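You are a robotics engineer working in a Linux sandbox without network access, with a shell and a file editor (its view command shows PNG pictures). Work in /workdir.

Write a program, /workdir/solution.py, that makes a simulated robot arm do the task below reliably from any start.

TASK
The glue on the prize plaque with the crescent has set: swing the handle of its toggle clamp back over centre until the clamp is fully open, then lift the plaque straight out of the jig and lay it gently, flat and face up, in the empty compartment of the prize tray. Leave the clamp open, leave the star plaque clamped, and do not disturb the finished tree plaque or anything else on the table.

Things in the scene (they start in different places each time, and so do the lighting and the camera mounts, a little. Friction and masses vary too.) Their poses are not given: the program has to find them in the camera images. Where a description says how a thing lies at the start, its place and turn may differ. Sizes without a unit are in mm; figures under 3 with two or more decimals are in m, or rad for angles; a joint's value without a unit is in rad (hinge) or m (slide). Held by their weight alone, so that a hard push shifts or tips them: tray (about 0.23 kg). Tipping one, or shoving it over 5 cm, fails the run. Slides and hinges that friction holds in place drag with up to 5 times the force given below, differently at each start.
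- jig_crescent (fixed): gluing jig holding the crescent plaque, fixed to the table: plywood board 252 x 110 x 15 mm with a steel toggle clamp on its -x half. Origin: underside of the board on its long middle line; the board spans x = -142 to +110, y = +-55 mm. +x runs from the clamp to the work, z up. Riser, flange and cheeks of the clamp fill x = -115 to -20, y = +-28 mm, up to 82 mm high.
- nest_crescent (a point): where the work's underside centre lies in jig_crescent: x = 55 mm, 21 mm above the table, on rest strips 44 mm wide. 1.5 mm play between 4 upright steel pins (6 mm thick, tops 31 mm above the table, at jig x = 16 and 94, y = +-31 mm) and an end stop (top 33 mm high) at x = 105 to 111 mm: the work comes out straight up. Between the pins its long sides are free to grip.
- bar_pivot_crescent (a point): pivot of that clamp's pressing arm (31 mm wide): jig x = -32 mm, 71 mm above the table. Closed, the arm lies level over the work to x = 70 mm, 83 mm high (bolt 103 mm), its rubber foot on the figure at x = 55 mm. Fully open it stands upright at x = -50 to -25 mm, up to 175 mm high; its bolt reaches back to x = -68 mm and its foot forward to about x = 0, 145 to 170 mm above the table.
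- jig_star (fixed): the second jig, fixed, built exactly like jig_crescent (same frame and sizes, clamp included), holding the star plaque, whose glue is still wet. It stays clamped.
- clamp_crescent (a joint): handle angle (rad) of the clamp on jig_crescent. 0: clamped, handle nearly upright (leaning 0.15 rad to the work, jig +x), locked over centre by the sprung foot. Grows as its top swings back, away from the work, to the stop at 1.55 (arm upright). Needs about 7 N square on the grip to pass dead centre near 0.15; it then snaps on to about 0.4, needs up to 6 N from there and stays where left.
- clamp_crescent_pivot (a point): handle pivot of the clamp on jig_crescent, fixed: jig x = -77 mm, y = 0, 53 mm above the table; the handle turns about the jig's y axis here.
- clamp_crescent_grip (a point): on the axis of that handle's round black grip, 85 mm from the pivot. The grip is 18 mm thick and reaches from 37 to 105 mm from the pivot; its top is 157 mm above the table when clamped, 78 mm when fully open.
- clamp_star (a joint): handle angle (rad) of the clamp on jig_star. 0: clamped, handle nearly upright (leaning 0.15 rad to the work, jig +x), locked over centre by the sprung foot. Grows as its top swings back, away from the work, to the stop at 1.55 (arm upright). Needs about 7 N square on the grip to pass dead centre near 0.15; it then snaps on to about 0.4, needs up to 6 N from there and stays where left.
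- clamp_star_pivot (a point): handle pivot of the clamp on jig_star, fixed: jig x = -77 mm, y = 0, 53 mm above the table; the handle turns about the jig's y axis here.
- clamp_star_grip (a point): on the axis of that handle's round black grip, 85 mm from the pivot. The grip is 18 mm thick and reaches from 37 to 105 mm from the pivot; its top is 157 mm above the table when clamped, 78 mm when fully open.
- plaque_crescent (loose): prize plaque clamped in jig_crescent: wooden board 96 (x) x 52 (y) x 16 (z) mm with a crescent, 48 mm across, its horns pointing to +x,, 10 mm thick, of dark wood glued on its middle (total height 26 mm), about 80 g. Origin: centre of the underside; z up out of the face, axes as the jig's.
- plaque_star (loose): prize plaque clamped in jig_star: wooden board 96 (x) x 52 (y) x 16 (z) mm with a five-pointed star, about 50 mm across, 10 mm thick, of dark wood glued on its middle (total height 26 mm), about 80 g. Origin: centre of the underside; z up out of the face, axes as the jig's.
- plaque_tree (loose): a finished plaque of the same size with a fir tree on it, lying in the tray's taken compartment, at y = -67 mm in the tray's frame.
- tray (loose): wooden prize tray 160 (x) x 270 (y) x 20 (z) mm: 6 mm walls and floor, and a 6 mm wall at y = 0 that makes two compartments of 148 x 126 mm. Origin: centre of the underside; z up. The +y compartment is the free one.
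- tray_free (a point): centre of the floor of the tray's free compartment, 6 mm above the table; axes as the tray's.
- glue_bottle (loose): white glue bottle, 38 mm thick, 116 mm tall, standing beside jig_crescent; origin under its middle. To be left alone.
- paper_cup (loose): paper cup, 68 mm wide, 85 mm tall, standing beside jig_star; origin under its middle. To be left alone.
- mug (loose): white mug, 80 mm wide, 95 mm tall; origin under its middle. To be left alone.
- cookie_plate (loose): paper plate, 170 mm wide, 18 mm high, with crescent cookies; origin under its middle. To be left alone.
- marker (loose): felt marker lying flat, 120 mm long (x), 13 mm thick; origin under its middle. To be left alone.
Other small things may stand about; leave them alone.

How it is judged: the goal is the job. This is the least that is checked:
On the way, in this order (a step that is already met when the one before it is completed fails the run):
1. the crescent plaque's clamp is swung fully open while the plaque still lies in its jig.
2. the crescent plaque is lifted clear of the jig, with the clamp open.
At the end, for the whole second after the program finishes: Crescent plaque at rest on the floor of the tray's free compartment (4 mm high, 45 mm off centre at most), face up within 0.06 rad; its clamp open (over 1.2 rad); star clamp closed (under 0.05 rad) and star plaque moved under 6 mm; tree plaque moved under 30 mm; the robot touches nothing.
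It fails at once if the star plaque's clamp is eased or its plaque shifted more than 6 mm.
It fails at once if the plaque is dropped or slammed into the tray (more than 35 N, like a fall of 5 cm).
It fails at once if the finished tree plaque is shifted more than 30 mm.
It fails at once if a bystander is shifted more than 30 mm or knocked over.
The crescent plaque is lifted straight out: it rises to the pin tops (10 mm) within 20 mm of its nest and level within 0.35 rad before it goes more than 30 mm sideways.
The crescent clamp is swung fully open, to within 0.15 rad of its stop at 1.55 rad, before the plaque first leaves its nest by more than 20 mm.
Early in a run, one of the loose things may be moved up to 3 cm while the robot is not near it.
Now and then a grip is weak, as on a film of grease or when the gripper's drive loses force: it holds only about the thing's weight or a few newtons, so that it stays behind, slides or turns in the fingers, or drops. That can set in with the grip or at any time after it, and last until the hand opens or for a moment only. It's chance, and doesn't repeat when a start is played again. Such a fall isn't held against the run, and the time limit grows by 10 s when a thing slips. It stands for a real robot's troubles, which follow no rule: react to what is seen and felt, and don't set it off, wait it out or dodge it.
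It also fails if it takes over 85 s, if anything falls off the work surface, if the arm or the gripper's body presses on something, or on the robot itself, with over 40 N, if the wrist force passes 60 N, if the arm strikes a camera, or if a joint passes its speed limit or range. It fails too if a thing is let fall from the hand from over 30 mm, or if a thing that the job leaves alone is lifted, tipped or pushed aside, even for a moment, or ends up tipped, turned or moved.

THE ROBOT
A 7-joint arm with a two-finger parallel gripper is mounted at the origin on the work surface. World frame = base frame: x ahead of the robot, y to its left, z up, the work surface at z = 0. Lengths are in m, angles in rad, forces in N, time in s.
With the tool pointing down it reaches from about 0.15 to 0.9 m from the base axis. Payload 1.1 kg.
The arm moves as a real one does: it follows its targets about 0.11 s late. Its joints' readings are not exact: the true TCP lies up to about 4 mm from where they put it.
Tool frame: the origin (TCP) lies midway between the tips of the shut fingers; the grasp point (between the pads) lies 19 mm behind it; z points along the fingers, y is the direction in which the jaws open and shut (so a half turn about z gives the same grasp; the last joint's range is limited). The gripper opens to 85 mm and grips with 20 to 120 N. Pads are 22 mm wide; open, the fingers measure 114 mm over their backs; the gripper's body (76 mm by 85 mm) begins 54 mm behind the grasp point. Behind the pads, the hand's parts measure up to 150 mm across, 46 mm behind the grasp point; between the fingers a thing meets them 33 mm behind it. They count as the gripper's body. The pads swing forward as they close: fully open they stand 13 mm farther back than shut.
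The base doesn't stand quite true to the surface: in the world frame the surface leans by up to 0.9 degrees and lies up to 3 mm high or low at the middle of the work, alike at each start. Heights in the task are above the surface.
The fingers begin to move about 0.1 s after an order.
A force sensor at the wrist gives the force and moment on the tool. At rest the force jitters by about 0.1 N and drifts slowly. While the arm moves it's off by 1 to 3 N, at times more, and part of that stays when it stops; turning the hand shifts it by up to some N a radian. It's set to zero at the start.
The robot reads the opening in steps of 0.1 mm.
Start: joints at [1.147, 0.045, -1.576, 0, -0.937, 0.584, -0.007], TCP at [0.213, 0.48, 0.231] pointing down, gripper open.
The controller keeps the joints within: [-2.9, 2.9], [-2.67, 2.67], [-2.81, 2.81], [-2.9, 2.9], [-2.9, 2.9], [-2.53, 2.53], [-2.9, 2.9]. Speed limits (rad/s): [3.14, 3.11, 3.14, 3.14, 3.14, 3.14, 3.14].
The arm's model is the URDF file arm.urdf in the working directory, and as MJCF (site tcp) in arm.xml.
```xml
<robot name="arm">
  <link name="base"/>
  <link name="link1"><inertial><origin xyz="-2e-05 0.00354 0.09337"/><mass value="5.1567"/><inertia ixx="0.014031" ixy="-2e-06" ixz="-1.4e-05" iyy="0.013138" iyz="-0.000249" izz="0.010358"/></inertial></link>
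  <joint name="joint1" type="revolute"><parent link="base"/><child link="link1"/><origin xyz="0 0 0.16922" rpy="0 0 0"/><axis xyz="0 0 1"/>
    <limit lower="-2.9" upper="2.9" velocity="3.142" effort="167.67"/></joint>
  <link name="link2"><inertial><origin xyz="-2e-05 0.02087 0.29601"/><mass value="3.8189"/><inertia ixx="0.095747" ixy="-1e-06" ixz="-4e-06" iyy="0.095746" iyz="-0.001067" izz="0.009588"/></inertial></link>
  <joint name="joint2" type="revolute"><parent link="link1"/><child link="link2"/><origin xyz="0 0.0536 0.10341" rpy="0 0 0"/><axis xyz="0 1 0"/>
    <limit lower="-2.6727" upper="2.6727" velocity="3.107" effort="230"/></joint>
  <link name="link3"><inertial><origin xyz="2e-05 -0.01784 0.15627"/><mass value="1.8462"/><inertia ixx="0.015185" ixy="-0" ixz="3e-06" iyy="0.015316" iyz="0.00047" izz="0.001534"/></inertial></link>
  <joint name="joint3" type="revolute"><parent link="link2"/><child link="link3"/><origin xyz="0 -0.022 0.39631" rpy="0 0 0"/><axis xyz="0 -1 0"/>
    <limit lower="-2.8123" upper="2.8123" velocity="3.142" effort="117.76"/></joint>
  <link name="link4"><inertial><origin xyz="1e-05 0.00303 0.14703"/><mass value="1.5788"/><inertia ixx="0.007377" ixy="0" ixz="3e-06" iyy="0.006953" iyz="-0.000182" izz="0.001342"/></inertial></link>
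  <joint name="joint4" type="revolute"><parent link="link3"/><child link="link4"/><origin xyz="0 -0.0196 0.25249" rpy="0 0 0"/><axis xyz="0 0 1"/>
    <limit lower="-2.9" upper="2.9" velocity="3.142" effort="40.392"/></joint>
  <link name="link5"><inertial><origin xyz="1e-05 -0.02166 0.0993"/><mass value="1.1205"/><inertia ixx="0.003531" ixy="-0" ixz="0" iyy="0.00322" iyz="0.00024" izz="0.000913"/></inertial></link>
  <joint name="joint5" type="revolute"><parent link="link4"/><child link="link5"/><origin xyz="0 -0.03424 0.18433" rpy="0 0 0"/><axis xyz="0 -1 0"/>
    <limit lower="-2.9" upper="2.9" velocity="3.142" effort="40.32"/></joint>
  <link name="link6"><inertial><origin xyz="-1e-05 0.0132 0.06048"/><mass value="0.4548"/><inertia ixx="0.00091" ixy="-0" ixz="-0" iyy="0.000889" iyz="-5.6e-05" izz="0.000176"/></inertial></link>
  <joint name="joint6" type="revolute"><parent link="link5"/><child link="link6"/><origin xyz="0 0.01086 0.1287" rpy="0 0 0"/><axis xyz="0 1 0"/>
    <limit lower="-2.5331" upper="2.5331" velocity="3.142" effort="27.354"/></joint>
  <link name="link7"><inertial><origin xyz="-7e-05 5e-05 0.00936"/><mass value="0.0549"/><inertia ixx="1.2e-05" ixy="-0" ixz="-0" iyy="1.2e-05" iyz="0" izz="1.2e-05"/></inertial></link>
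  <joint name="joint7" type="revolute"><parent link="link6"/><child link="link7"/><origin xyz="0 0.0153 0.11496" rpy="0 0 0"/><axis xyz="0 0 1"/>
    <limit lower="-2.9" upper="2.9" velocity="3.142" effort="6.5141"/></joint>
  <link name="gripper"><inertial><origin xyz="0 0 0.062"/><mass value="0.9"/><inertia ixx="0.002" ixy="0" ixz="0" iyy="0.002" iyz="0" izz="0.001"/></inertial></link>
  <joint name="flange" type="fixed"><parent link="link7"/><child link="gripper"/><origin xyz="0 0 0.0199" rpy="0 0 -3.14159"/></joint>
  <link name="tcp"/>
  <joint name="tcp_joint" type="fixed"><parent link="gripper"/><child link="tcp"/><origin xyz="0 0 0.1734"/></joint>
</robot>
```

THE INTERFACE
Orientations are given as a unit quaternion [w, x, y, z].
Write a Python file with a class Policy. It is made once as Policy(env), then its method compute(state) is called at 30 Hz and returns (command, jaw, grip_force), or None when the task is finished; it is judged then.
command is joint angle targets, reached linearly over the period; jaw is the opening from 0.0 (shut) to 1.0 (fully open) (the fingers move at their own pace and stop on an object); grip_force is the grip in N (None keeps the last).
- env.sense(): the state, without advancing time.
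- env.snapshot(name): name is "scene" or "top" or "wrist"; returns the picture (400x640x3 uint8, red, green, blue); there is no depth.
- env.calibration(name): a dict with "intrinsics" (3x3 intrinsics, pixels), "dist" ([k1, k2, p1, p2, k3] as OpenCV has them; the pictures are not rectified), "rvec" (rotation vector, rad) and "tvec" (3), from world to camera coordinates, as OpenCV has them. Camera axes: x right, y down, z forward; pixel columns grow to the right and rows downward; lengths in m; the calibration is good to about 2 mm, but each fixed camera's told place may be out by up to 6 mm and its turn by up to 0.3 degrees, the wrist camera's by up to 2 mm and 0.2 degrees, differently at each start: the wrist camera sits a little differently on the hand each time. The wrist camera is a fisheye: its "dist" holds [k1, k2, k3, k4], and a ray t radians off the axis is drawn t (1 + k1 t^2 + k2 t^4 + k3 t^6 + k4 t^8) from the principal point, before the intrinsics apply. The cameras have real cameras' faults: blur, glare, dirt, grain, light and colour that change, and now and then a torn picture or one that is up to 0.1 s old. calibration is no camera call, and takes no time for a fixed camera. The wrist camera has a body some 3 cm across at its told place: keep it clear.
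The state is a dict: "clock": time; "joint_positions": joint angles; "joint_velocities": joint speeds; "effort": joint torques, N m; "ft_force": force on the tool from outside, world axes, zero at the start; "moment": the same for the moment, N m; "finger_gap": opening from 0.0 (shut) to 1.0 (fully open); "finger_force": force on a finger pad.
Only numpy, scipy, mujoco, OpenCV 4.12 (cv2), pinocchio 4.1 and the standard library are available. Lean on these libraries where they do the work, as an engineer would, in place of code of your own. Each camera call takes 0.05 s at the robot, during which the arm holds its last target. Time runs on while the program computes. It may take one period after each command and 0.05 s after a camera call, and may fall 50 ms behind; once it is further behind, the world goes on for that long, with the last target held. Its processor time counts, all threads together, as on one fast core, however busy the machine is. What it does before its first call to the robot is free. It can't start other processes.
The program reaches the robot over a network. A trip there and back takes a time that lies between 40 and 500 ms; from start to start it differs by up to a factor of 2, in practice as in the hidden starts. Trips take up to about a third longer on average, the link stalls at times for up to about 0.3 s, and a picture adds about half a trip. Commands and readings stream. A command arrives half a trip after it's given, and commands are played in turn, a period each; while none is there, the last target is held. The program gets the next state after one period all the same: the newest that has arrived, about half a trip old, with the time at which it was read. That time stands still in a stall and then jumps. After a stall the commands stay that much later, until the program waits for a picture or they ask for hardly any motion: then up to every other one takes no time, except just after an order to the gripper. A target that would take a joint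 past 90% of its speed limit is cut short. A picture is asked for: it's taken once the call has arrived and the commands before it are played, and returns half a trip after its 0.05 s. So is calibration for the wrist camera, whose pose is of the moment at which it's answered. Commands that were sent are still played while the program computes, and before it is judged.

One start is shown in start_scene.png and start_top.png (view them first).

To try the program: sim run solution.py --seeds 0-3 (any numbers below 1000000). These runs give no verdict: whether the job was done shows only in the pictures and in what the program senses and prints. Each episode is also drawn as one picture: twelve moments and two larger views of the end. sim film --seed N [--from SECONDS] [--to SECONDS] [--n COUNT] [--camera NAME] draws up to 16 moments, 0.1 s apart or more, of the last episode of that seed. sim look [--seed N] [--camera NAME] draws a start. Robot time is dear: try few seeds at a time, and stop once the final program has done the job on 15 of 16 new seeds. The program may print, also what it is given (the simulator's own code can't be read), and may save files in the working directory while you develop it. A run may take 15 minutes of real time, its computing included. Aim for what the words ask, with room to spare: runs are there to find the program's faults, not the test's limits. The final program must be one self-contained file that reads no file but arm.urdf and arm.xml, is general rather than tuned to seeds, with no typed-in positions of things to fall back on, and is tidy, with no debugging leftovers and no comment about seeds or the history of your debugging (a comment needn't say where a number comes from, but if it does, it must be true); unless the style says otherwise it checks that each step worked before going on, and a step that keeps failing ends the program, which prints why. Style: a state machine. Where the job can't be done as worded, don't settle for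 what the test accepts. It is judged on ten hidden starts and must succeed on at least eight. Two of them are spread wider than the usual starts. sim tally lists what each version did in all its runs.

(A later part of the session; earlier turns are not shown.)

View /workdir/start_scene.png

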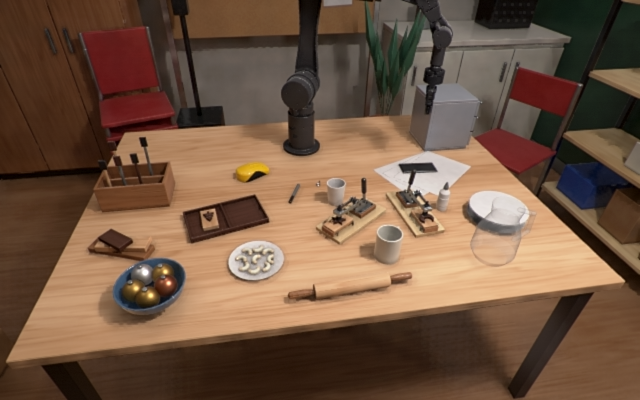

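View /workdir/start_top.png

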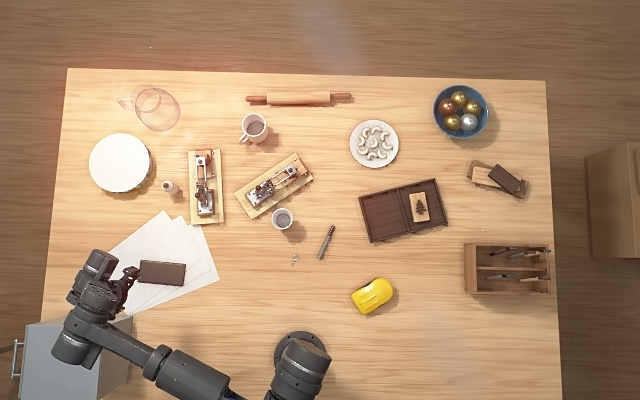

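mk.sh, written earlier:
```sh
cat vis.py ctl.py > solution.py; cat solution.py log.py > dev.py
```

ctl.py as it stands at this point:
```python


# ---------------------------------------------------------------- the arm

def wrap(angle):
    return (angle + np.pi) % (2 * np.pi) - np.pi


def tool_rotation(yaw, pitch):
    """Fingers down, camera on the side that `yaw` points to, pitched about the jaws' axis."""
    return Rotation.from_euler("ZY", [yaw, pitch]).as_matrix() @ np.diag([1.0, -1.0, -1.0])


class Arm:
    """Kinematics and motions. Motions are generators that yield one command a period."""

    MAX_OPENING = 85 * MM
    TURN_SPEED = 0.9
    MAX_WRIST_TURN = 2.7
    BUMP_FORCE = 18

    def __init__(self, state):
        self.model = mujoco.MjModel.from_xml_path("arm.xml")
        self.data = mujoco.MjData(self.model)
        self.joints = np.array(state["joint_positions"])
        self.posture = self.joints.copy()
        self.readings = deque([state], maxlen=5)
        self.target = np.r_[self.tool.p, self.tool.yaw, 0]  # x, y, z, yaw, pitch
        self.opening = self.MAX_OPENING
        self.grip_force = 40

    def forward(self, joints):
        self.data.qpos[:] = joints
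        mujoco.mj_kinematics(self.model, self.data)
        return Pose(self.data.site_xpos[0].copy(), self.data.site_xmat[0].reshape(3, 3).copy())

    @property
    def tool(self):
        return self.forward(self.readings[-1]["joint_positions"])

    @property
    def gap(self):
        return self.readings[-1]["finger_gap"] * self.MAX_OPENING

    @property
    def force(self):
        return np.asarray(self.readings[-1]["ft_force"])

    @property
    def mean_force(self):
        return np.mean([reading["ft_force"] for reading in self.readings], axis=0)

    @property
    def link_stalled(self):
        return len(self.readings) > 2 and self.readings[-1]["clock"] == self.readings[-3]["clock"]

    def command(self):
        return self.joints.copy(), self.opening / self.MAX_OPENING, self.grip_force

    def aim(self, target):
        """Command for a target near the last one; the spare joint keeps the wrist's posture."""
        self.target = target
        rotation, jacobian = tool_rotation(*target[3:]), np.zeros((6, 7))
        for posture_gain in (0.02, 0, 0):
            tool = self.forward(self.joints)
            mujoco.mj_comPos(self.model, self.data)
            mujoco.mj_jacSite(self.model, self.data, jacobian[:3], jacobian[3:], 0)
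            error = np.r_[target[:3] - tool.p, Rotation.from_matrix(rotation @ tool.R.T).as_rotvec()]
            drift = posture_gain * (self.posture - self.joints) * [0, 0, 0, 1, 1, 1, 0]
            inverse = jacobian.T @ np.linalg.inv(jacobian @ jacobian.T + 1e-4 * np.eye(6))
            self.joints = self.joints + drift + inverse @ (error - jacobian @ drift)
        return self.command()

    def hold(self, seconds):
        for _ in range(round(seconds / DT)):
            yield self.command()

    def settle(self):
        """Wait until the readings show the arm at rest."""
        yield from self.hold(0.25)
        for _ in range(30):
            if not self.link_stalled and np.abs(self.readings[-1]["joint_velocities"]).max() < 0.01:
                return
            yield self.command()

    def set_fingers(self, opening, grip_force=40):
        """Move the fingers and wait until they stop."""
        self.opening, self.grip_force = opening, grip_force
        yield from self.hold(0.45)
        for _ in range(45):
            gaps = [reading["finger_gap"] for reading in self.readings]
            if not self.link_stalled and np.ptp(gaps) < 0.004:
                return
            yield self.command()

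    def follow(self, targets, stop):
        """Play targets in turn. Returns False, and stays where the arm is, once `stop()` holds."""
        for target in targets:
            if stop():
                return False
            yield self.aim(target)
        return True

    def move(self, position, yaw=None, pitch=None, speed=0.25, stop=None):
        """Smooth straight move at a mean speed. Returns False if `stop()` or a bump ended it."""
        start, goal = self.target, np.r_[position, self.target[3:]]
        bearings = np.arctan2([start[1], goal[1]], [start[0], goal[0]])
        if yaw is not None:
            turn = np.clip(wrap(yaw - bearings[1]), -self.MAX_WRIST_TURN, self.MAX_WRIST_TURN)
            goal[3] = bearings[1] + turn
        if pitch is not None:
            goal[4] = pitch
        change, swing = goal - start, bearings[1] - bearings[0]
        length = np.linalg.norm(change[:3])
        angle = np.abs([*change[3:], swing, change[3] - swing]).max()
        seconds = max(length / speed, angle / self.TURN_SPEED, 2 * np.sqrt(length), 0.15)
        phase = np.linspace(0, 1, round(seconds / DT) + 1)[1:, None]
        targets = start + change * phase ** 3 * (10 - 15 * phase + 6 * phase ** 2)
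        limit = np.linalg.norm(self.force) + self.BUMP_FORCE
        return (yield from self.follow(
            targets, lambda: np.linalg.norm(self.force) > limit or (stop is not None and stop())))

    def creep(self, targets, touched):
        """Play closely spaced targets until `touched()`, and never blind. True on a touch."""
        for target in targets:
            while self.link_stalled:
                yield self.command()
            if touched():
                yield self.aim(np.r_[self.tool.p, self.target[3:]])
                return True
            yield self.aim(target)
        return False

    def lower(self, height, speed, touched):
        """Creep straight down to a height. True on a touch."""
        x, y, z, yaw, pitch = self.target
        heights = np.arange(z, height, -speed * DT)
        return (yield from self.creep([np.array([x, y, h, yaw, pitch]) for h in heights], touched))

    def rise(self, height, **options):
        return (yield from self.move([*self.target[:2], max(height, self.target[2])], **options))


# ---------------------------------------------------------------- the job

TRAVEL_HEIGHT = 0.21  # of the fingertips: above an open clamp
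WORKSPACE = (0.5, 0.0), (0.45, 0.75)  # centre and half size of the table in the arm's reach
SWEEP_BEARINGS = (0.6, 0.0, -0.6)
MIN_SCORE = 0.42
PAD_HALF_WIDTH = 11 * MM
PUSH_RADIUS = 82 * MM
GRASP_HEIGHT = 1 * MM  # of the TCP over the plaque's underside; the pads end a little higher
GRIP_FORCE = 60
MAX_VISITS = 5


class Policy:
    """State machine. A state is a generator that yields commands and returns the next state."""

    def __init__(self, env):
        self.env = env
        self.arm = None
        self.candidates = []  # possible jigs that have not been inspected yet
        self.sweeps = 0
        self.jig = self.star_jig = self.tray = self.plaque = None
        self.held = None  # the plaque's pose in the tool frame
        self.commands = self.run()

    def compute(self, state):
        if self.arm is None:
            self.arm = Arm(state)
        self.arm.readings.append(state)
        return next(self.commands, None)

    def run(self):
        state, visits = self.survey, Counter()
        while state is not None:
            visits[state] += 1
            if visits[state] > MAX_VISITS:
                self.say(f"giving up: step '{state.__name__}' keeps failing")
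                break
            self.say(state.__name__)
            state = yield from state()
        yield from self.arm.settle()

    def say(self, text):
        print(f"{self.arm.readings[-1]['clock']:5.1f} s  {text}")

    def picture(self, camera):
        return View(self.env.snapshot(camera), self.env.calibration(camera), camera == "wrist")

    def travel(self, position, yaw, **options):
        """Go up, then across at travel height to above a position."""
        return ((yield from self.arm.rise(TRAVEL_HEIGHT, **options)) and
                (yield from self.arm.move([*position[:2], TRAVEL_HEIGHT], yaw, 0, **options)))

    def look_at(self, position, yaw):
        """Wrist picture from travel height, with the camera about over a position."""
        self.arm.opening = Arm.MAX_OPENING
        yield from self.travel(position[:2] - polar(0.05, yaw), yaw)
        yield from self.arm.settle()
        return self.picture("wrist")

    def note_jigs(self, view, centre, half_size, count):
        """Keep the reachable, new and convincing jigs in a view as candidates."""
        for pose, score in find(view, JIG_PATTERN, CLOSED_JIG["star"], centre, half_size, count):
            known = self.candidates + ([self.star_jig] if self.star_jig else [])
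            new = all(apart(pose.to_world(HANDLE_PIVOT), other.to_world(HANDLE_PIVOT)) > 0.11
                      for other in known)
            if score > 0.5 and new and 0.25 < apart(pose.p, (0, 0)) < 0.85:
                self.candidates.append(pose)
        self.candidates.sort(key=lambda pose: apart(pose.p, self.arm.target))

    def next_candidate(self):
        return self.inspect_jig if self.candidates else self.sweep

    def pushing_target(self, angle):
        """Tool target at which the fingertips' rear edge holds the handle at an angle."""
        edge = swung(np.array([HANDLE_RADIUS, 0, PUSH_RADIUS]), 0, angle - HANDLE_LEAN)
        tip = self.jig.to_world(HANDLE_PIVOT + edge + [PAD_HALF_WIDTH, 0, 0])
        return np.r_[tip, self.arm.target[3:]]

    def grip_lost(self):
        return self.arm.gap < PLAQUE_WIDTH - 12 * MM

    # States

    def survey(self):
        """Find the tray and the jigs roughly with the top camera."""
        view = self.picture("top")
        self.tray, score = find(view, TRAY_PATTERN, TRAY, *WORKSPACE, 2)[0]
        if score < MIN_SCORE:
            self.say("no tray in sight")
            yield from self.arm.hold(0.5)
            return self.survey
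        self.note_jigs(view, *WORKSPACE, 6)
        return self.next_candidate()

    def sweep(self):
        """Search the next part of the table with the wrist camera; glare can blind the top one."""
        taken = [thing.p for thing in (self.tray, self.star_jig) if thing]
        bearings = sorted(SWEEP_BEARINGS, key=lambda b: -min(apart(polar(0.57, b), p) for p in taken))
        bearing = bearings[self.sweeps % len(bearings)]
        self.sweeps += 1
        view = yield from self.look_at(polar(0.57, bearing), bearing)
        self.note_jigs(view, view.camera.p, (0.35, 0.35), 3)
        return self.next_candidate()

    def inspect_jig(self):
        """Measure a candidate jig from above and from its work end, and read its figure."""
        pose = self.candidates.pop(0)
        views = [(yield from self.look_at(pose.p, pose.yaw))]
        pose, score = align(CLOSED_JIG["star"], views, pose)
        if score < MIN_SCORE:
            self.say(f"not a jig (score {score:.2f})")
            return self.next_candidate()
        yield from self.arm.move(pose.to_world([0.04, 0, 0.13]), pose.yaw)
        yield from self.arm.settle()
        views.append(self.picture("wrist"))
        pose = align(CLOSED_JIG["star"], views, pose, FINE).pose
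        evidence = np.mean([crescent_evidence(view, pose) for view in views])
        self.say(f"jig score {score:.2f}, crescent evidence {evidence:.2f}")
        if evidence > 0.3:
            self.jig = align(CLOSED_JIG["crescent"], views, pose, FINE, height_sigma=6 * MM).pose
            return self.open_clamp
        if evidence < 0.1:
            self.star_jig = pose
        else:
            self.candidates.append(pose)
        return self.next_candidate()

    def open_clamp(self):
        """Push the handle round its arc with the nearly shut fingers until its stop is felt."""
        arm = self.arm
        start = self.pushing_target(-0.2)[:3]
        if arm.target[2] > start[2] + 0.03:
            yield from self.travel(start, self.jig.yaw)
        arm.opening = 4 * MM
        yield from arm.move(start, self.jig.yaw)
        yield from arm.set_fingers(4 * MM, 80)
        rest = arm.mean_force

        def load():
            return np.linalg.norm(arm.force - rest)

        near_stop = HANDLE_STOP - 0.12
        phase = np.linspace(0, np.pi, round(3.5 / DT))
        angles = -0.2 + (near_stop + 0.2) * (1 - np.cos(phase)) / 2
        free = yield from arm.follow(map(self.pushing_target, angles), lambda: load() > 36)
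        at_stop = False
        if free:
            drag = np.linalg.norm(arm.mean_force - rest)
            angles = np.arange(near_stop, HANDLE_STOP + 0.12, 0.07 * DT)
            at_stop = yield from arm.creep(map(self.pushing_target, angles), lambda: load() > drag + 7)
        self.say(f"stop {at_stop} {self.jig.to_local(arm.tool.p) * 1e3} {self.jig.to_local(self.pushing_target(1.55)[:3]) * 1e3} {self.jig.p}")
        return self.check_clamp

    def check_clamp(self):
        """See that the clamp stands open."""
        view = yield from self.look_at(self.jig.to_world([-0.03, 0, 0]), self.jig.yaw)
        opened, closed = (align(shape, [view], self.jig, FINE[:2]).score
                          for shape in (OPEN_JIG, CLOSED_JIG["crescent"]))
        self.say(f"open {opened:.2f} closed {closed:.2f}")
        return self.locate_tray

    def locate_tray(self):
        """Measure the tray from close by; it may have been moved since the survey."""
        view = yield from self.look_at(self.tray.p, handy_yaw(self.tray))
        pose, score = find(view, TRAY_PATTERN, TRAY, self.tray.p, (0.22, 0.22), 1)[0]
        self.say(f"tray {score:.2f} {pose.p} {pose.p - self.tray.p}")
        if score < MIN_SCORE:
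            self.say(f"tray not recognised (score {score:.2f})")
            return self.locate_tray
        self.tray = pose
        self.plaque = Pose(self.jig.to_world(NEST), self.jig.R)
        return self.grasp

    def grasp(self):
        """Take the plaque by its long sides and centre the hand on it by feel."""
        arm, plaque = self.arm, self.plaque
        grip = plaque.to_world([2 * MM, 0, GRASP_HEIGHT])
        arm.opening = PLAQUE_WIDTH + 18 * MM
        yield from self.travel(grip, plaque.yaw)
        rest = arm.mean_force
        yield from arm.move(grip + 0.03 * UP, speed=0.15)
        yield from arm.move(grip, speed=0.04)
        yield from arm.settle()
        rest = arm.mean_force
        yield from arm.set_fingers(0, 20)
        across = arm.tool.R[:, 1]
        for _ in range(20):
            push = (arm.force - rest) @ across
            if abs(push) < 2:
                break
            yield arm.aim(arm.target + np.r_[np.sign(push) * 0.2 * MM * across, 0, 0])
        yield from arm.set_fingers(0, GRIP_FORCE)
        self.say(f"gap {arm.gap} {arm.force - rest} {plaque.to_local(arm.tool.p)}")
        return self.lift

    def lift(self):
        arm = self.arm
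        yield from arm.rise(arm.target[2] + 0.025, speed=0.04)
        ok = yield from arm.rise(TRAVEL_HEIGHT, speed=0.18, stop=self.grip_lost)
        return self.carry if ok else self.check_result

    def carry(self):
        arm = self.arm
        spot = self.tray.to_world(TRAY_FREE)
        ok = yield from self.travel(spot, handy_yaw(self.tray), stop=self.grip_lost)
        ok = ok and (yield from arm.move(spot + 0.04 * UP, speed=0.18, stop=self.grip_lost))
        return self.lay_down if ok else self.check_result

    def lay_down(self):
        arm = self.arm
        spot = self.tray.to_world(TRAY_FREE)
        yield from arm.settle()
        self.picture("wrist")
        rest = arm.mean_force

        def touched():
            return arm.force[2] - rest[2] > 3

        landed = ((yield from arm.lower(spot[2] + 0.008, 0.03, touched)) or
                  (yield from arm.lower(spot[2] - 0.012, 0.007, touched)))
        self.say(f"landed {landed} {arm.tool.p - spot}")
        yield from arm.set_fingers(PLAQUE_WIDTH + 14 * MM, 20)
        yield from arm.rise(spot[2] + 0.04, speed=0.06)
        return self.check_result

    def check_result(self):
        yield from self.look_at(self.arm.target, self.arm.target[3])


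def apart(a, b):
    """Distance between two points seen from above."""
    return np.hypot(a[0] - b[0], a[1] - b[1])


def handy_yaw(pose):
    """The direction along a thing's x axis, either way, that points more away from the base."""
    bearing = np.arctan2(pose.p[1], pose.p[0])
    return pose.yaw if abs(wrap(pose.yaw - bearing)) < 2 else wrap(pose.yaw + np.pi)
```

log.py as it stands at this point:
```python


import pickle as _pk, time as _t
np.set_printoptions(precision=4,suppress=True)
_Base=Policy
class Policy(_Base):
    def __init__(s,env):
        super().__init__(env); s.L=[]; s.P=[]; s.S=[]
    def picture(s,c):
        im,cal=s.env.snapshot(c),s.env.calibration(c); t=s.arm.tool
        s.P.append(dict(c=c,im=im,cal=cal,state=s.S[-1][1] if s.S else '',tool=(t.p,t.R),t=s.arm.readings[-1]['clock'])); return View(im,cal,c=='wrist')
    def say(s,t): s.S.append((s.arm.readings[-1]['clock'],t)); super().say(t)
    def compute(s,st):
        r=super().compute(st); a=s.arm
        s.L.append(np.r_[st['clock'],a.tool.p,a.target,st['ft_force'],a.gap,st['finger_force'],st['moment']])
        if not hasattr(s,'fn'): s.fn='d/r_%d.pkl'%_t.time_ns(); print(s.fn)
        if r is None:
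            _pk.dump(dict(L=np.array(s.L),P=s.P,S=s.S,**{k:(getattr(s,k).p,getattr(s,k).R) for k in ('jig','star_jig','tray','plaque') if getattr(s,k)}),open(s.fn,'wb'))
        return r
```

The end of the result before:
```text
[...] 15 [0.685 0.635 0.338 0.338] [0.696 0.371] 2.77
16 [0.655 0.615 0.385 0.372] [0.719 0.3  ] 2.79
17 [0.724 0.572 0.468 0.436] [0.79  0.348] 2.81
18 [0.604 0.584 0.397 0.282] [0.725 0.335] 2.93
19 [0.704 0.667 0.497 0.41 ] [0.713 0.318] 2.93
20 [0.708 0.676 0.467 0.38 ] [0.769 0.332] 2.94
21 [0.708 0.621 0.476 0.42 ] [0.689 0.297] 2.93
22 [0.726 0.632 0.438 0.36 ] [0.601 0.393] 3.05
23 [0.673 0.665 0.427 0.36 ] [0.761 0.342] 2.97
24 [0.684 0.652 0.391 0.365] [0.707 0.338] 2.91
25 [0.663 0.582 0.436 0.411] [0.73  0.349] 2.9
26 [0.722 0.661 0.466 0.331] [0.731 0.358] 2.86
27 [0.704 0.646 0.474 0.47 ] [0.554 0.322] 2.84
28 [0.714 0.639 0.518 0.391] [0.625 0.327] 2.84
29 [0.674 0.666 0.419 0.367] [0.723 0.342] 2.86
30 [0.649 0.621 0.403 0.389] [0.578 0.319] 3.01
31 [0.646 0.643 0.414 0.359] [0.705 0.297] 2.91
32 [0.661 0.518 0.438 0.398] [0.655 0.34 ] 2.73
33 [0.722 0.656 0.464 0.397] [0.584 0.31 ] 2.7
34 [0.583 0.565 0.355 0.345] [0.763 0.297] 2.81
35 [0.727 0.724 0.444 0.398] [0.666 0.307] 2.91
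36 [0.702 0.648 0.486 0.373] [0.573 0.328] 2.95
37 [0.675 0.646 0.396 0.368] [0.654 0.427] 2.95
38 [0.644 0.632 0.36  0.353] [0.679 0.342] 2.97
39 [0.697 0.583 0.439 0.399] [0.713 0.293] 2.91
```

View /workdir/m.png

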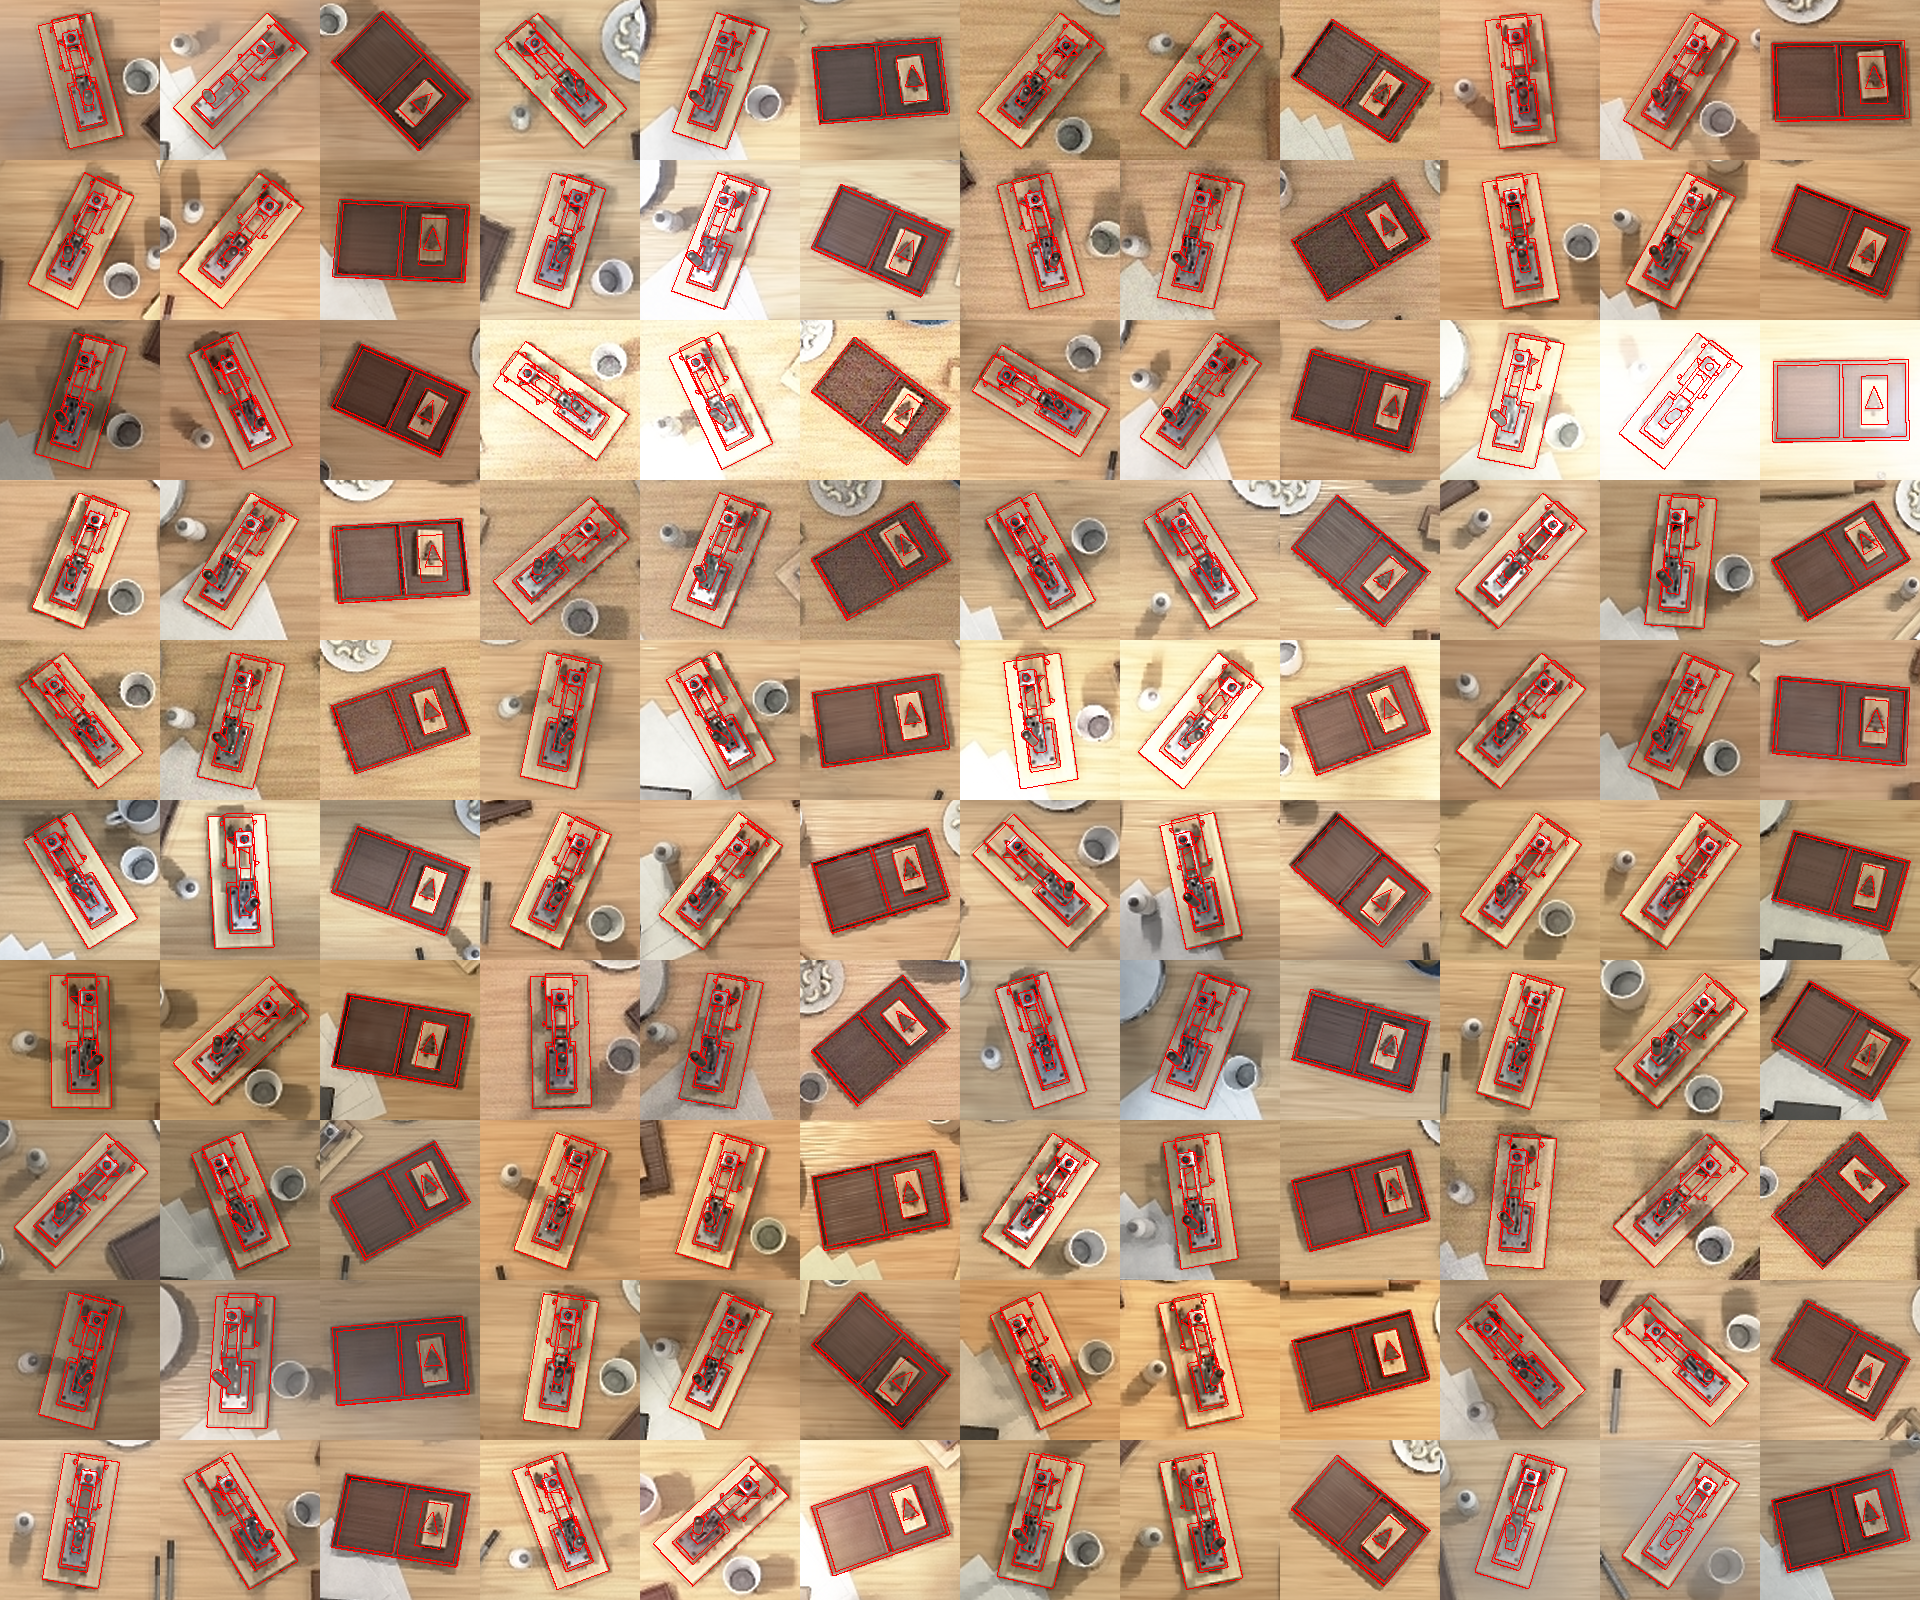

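```bash
cd /workdir; python - <<'E'
s=open('ctl.py').read()
def rep(a,b):
    global s
    assert a in s,a; s=s.replace(a,b)
rep("    MAX_OPENING = 85 * MM\n","");rep("self.MAX_OPENING","MAX_OPENING");rep("Arm.MAX_OPENING","MAX_OPENING")
rep('''        return View(self.env.snapshot(camera), self.env.calibration(camera), camera == "wrist")
''','''        view = View(self.env.snapshot(camera), self.env.calibration(camera), camera == "wrist")
        if view.on_wrist:
            view.hide_hand(self.arm.tool, self.arm.gap)
        return view
''')
a=s.index("    def note_jigs");b=s.index("    def next_candidate")
s=s[:a]+'''    def note_jigs(self, view, centre, half_size, count):
        """Keep the best new jigs in a view as candidates, nearest first; there are two in all."""
        for pose, score in find(view, JIG_PATTERN, CLOSED_JIG["star"], centre, half_size, count):
            known = self.candidates + ([self.star_jig] if self.star_jig else [])
            new = all(apart(pose.p, other.p) > 0.16 for other in known)
            if score > MIN_SCORE and new and len(known) < 2:
                self.candidates.append(pose)
        self.candidates.sort(key=lambda pose: apart(pose.p, self.arm.target))

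'''+s[b:]
rep("MIN_SCORE = 0.42","MIN_SCORE = 0.38");rep("GRIP_FORCE = 60","GRIP_FORCE = 50")
rep("HANDLE_STOP - 0.12","HANDLE_STOP - 0.06");rep("HANDLE_STOP + 0.12, 0.07 * DT","HANDLE_STOP + 0.4, 0.1 * DT")
rep("yield from self.look_at(self.arm.target, self.arm.target[3])","""self.say(f"gap {self.arm.gap}")
        yield from self.look_at(self.arm.target, self.arm.target[3])""")
open('ctl.py','w').write(s)
s=open('log.py').read()
rep("return View(im,cal,c=='wrist')","s.P[-1]['gap']=s.arm.gap; v=View(im,cal,c=='wrist')\n        if v.on_wrist: v.hide_hand(t,s.arm.gap)\n        return v")
open('log.py','w').write(s)
E
sh mk.sh; sim run dev.py --seeds 0-5 | grep -v -E "s  (survey|inspect_jig|check_clamp|locate_tray)$"
```

```text
seed 0: ran (36.63 s, 3.92 s of it while the program computed)
  peaks (forces smoothed over 0.04 s; joint_speed as a share of its limit): {'wrist_N': 27.52, 'joint_speed': 0.4}
  printed:
    d/r_1799213956650031748.pkl
      7.3 s  jig score 0.62, crescent evidence 0.60
      7.3 s  open_clamp
     14.2 s  stop True [-149.0563    2.0726   73.084 ] [-145.2772    0.       75.8064] [ 0.4161  0.2436 -0.0015]
     15.8 s  open 0.64 closed 0.49
     19.0 s  tray 0.57 [ 0.4052 -0.3519 -0.0085] [-0.0019 -0.0019 -0.0083]
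     19.0 s  grasp
     24.8 s  gap 0.050459543325526934 [-2.3164  0.8378 24.0937] [0.002  0.0004 0.0011]
     24.8 s  lift
     26.3 s  carry
     29.5 s  lay_down
     32.1 s  landed True [ 0.0001 -0.      0.0064]
     33.1 s  check_result
     33.1 s  gap 0.06599543325526931
seed 1: ran (38.57 s, 4.28 s of it while the program computed)
  peaks (forces smoothed over 0.04 s; joint_speed as a share of its limit): {'wrist_N': 22.07, 'joint_speed': 0.52}
  printed:
    d/r_1799213956553707024.pkl
      6.9 s  jig score 0.68, crescent evidence -0.63
     11.4 s  jig score 0.70, crescent evidence 0.66
     11.4 s  open_clamp
     18.6 s  stop True [-150.5044   -1.3022   70.7215] [-145.2772    0.       75.8064] [ 0.6631 -0.0751  0.0002]
     20.1 s  open 0.68 closed 0.49
     22.1 s  tray 0.74 [ 0.4765 -0.3603 -0.005 ] [ 0.0106 -0.0087 -0.0045]
     22.1 s  grasp
     27.4 s  gap 0.050331147540983605 [-2.2948 -1.4048 17.31  ] [ 0.0021 -0.0001  0.001 ]
     27.4 s  lift
     29.0 s  carry
     31.4 s  lay_down
     34.1 s  landed True [ 0.0001 -0.0001  0.003 ]
     35.2 s  check_result
     35.2 s  gap 0.06599543325526931
seed 2: ran (42.62 s, 4.03 s of it while the program computed)
  peaks (forces smoothed over 0.04 s; joint_speed as a share of its limit): {'wrist_N': 25.58, 'joint_speed': 0.37}
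  printed:
    d/r_1799213959266513442.pkl
      7.4 s  jig score 0.67, crescent evidence -0.09
     11.2 s  jig score 0.73, crescent evidence 0.70
     11.2 s  open_clamp
     17.8 s  stop True [-148.5197   -0.1936   72.4324] [-145.2772    0.       75.8064] [ 0.3898 -0.4157 -0.0043]
     19.5 s  open 0.73 closed 0.57
     23.1 s  tray 0.68 [ 0.5315  0.3192 -0.0052] [-0.007   0.0053 -0.0052]
     23.1 s  grasp
     29.9 s  gap 0.050459543325526934 [-2.8748  3.6262 21.8632] [ 0.0019 -0.0001  0.001 ]
     29.9 s  lift
     31.5 s  carry
     35.9 s  lay_down
     38.2 s  landed True [0.0002 0.0002 0.0061]
     39.2 s  check_result
     39.2 s  gap 0.06599543325526931
seed 3: ran (36.85 s, 3.82 s of it while the program computed)
  peaks (forces smoothed over 0.04 s; joint_speed as a share of its limit): {'wrist_N': 22.4, 'joint_speed': 0.5}
  printed:
    d/r_1799213958855288817.pkl
      6.6 s  jig score 0.65, crescent evidence -0.45
     10.5 s  jig score 0.70, crescent evidence 0.76
     10.5 s  open_clamp
     16.9 s  stop True [-149.5649   -0.0478   71.9903] [-145.2772   -0.       75.8064] [ 0.595  -0.0259 -0.0014]
     18.5 s  open 0.68 closed 0.45
     20.4 s  tray 0.65 [ 0.5221 -0.3297 -0.0005] [ 0.0016  0.0069 -0.0008]
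     20.4 s  grasp
     25.4 s  gap 0.050459543325526934 [-5.2812  0.0543 21.6731] [ 0.0019 -0.      0.001 ]
     25.4 s  lift
     26.9 s  carry
     29.1 s  lay_down
     32.4 s  landed True [-0.     -0.0001 -0.0022]
     33.5 s  check_result
     33.5 s  gap 0.06599543325526931
seed 4: ran (39.7 s, 3.39 s of it while the program computed)
  peaks (forces smoothed over 0.04 s; joint_speed as a share of its limit): {'wrist_N': 26.6, 'joint_speed': 0.34}
  printed:
    d/r_1799214010728451095.pkl
      6.8 s  jig score 0.74, crescent evidence -0.13
     10.4 s  jig score 0.70, crescent evidence 0.63
     10.4 s  open_clamp
     16.7 s  stop True [-148.4557    0.576    74.4149] [-145.2772    0.       75.8064] [ 0.5126 -0.2521 -0.0052]
     18.3 s  open 0.68 closed 0.52
     21.0 s  tray 0.72 [ 0.4709  0.2978 -0.0059] [ 0.0015 -0.0022 -0.0055]
     21.0 s  grasp
     27.1 s  gap 0.05058793911007026 [-5.0511  3.2743 22.6733] [0.0019 0.     0.001 ]
     27.1 s  lift
     28.7 s  carry
     32.4 s  lay_down
     35.0 s  landed True [-0.0001  0.0001  0.0034]
     36.1 s  check_result
     36.1 s  gap 0.06599543325526931
seed 5: ran (33.82 s, 3.07 s of it while the program computed)
  peaks (forces smoothed over 0.04 s; joint_speed as a share of its limit): {'wrist_N': 23.28, 'joint_speed': 0.37}
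  printed:
    d/r_1799214013201298958.pkl
      6.1 s  jig score 0.62, crescent evidence 0.63
      6.1 s  open_clamp
     13.0 s  stop True [-150.4625    0.6893   72.7533] [-145.2772   -0.       75.8064] [ 0.4992  0.3987 -0.0009]
     14.5 s  open 0.62 closed 0.42
     17.2 s  tray 0.67 [ 0.595  -0.0699 -0.0044] [ 0.0058 -0.0006 -0.0043]
     17.2 s  grasp
     22.5 s  gap 0.050459543325526934 [-2.6356 -1.1464 19.4415] [0.0018 0.0003 0.001 ]
     22.5 s  lift
     24.1 s  carry
     26.7 s  lay_down
     29.3 s  landed True [ 0.     -0.      0.0033]
     30.3 s  check_result
     30.3 s  gap 0.06599543325526931
seed 0 drawn, picture: /workdir/pics/film_11_0.png
seed 1 drawn, picture: /workdir/pics/film_11_1.png
seed 2 drawn, picture: /workdir/pics/film_11_2.png
seed 3 drawn, picture: /workdir/pics/film_11_3.png
seed 4 drawn, picture: /workdir/pics/film_11_4.png
seed 5 drawn, picture: /workdir/pics/film_11_5.png
6 run
```

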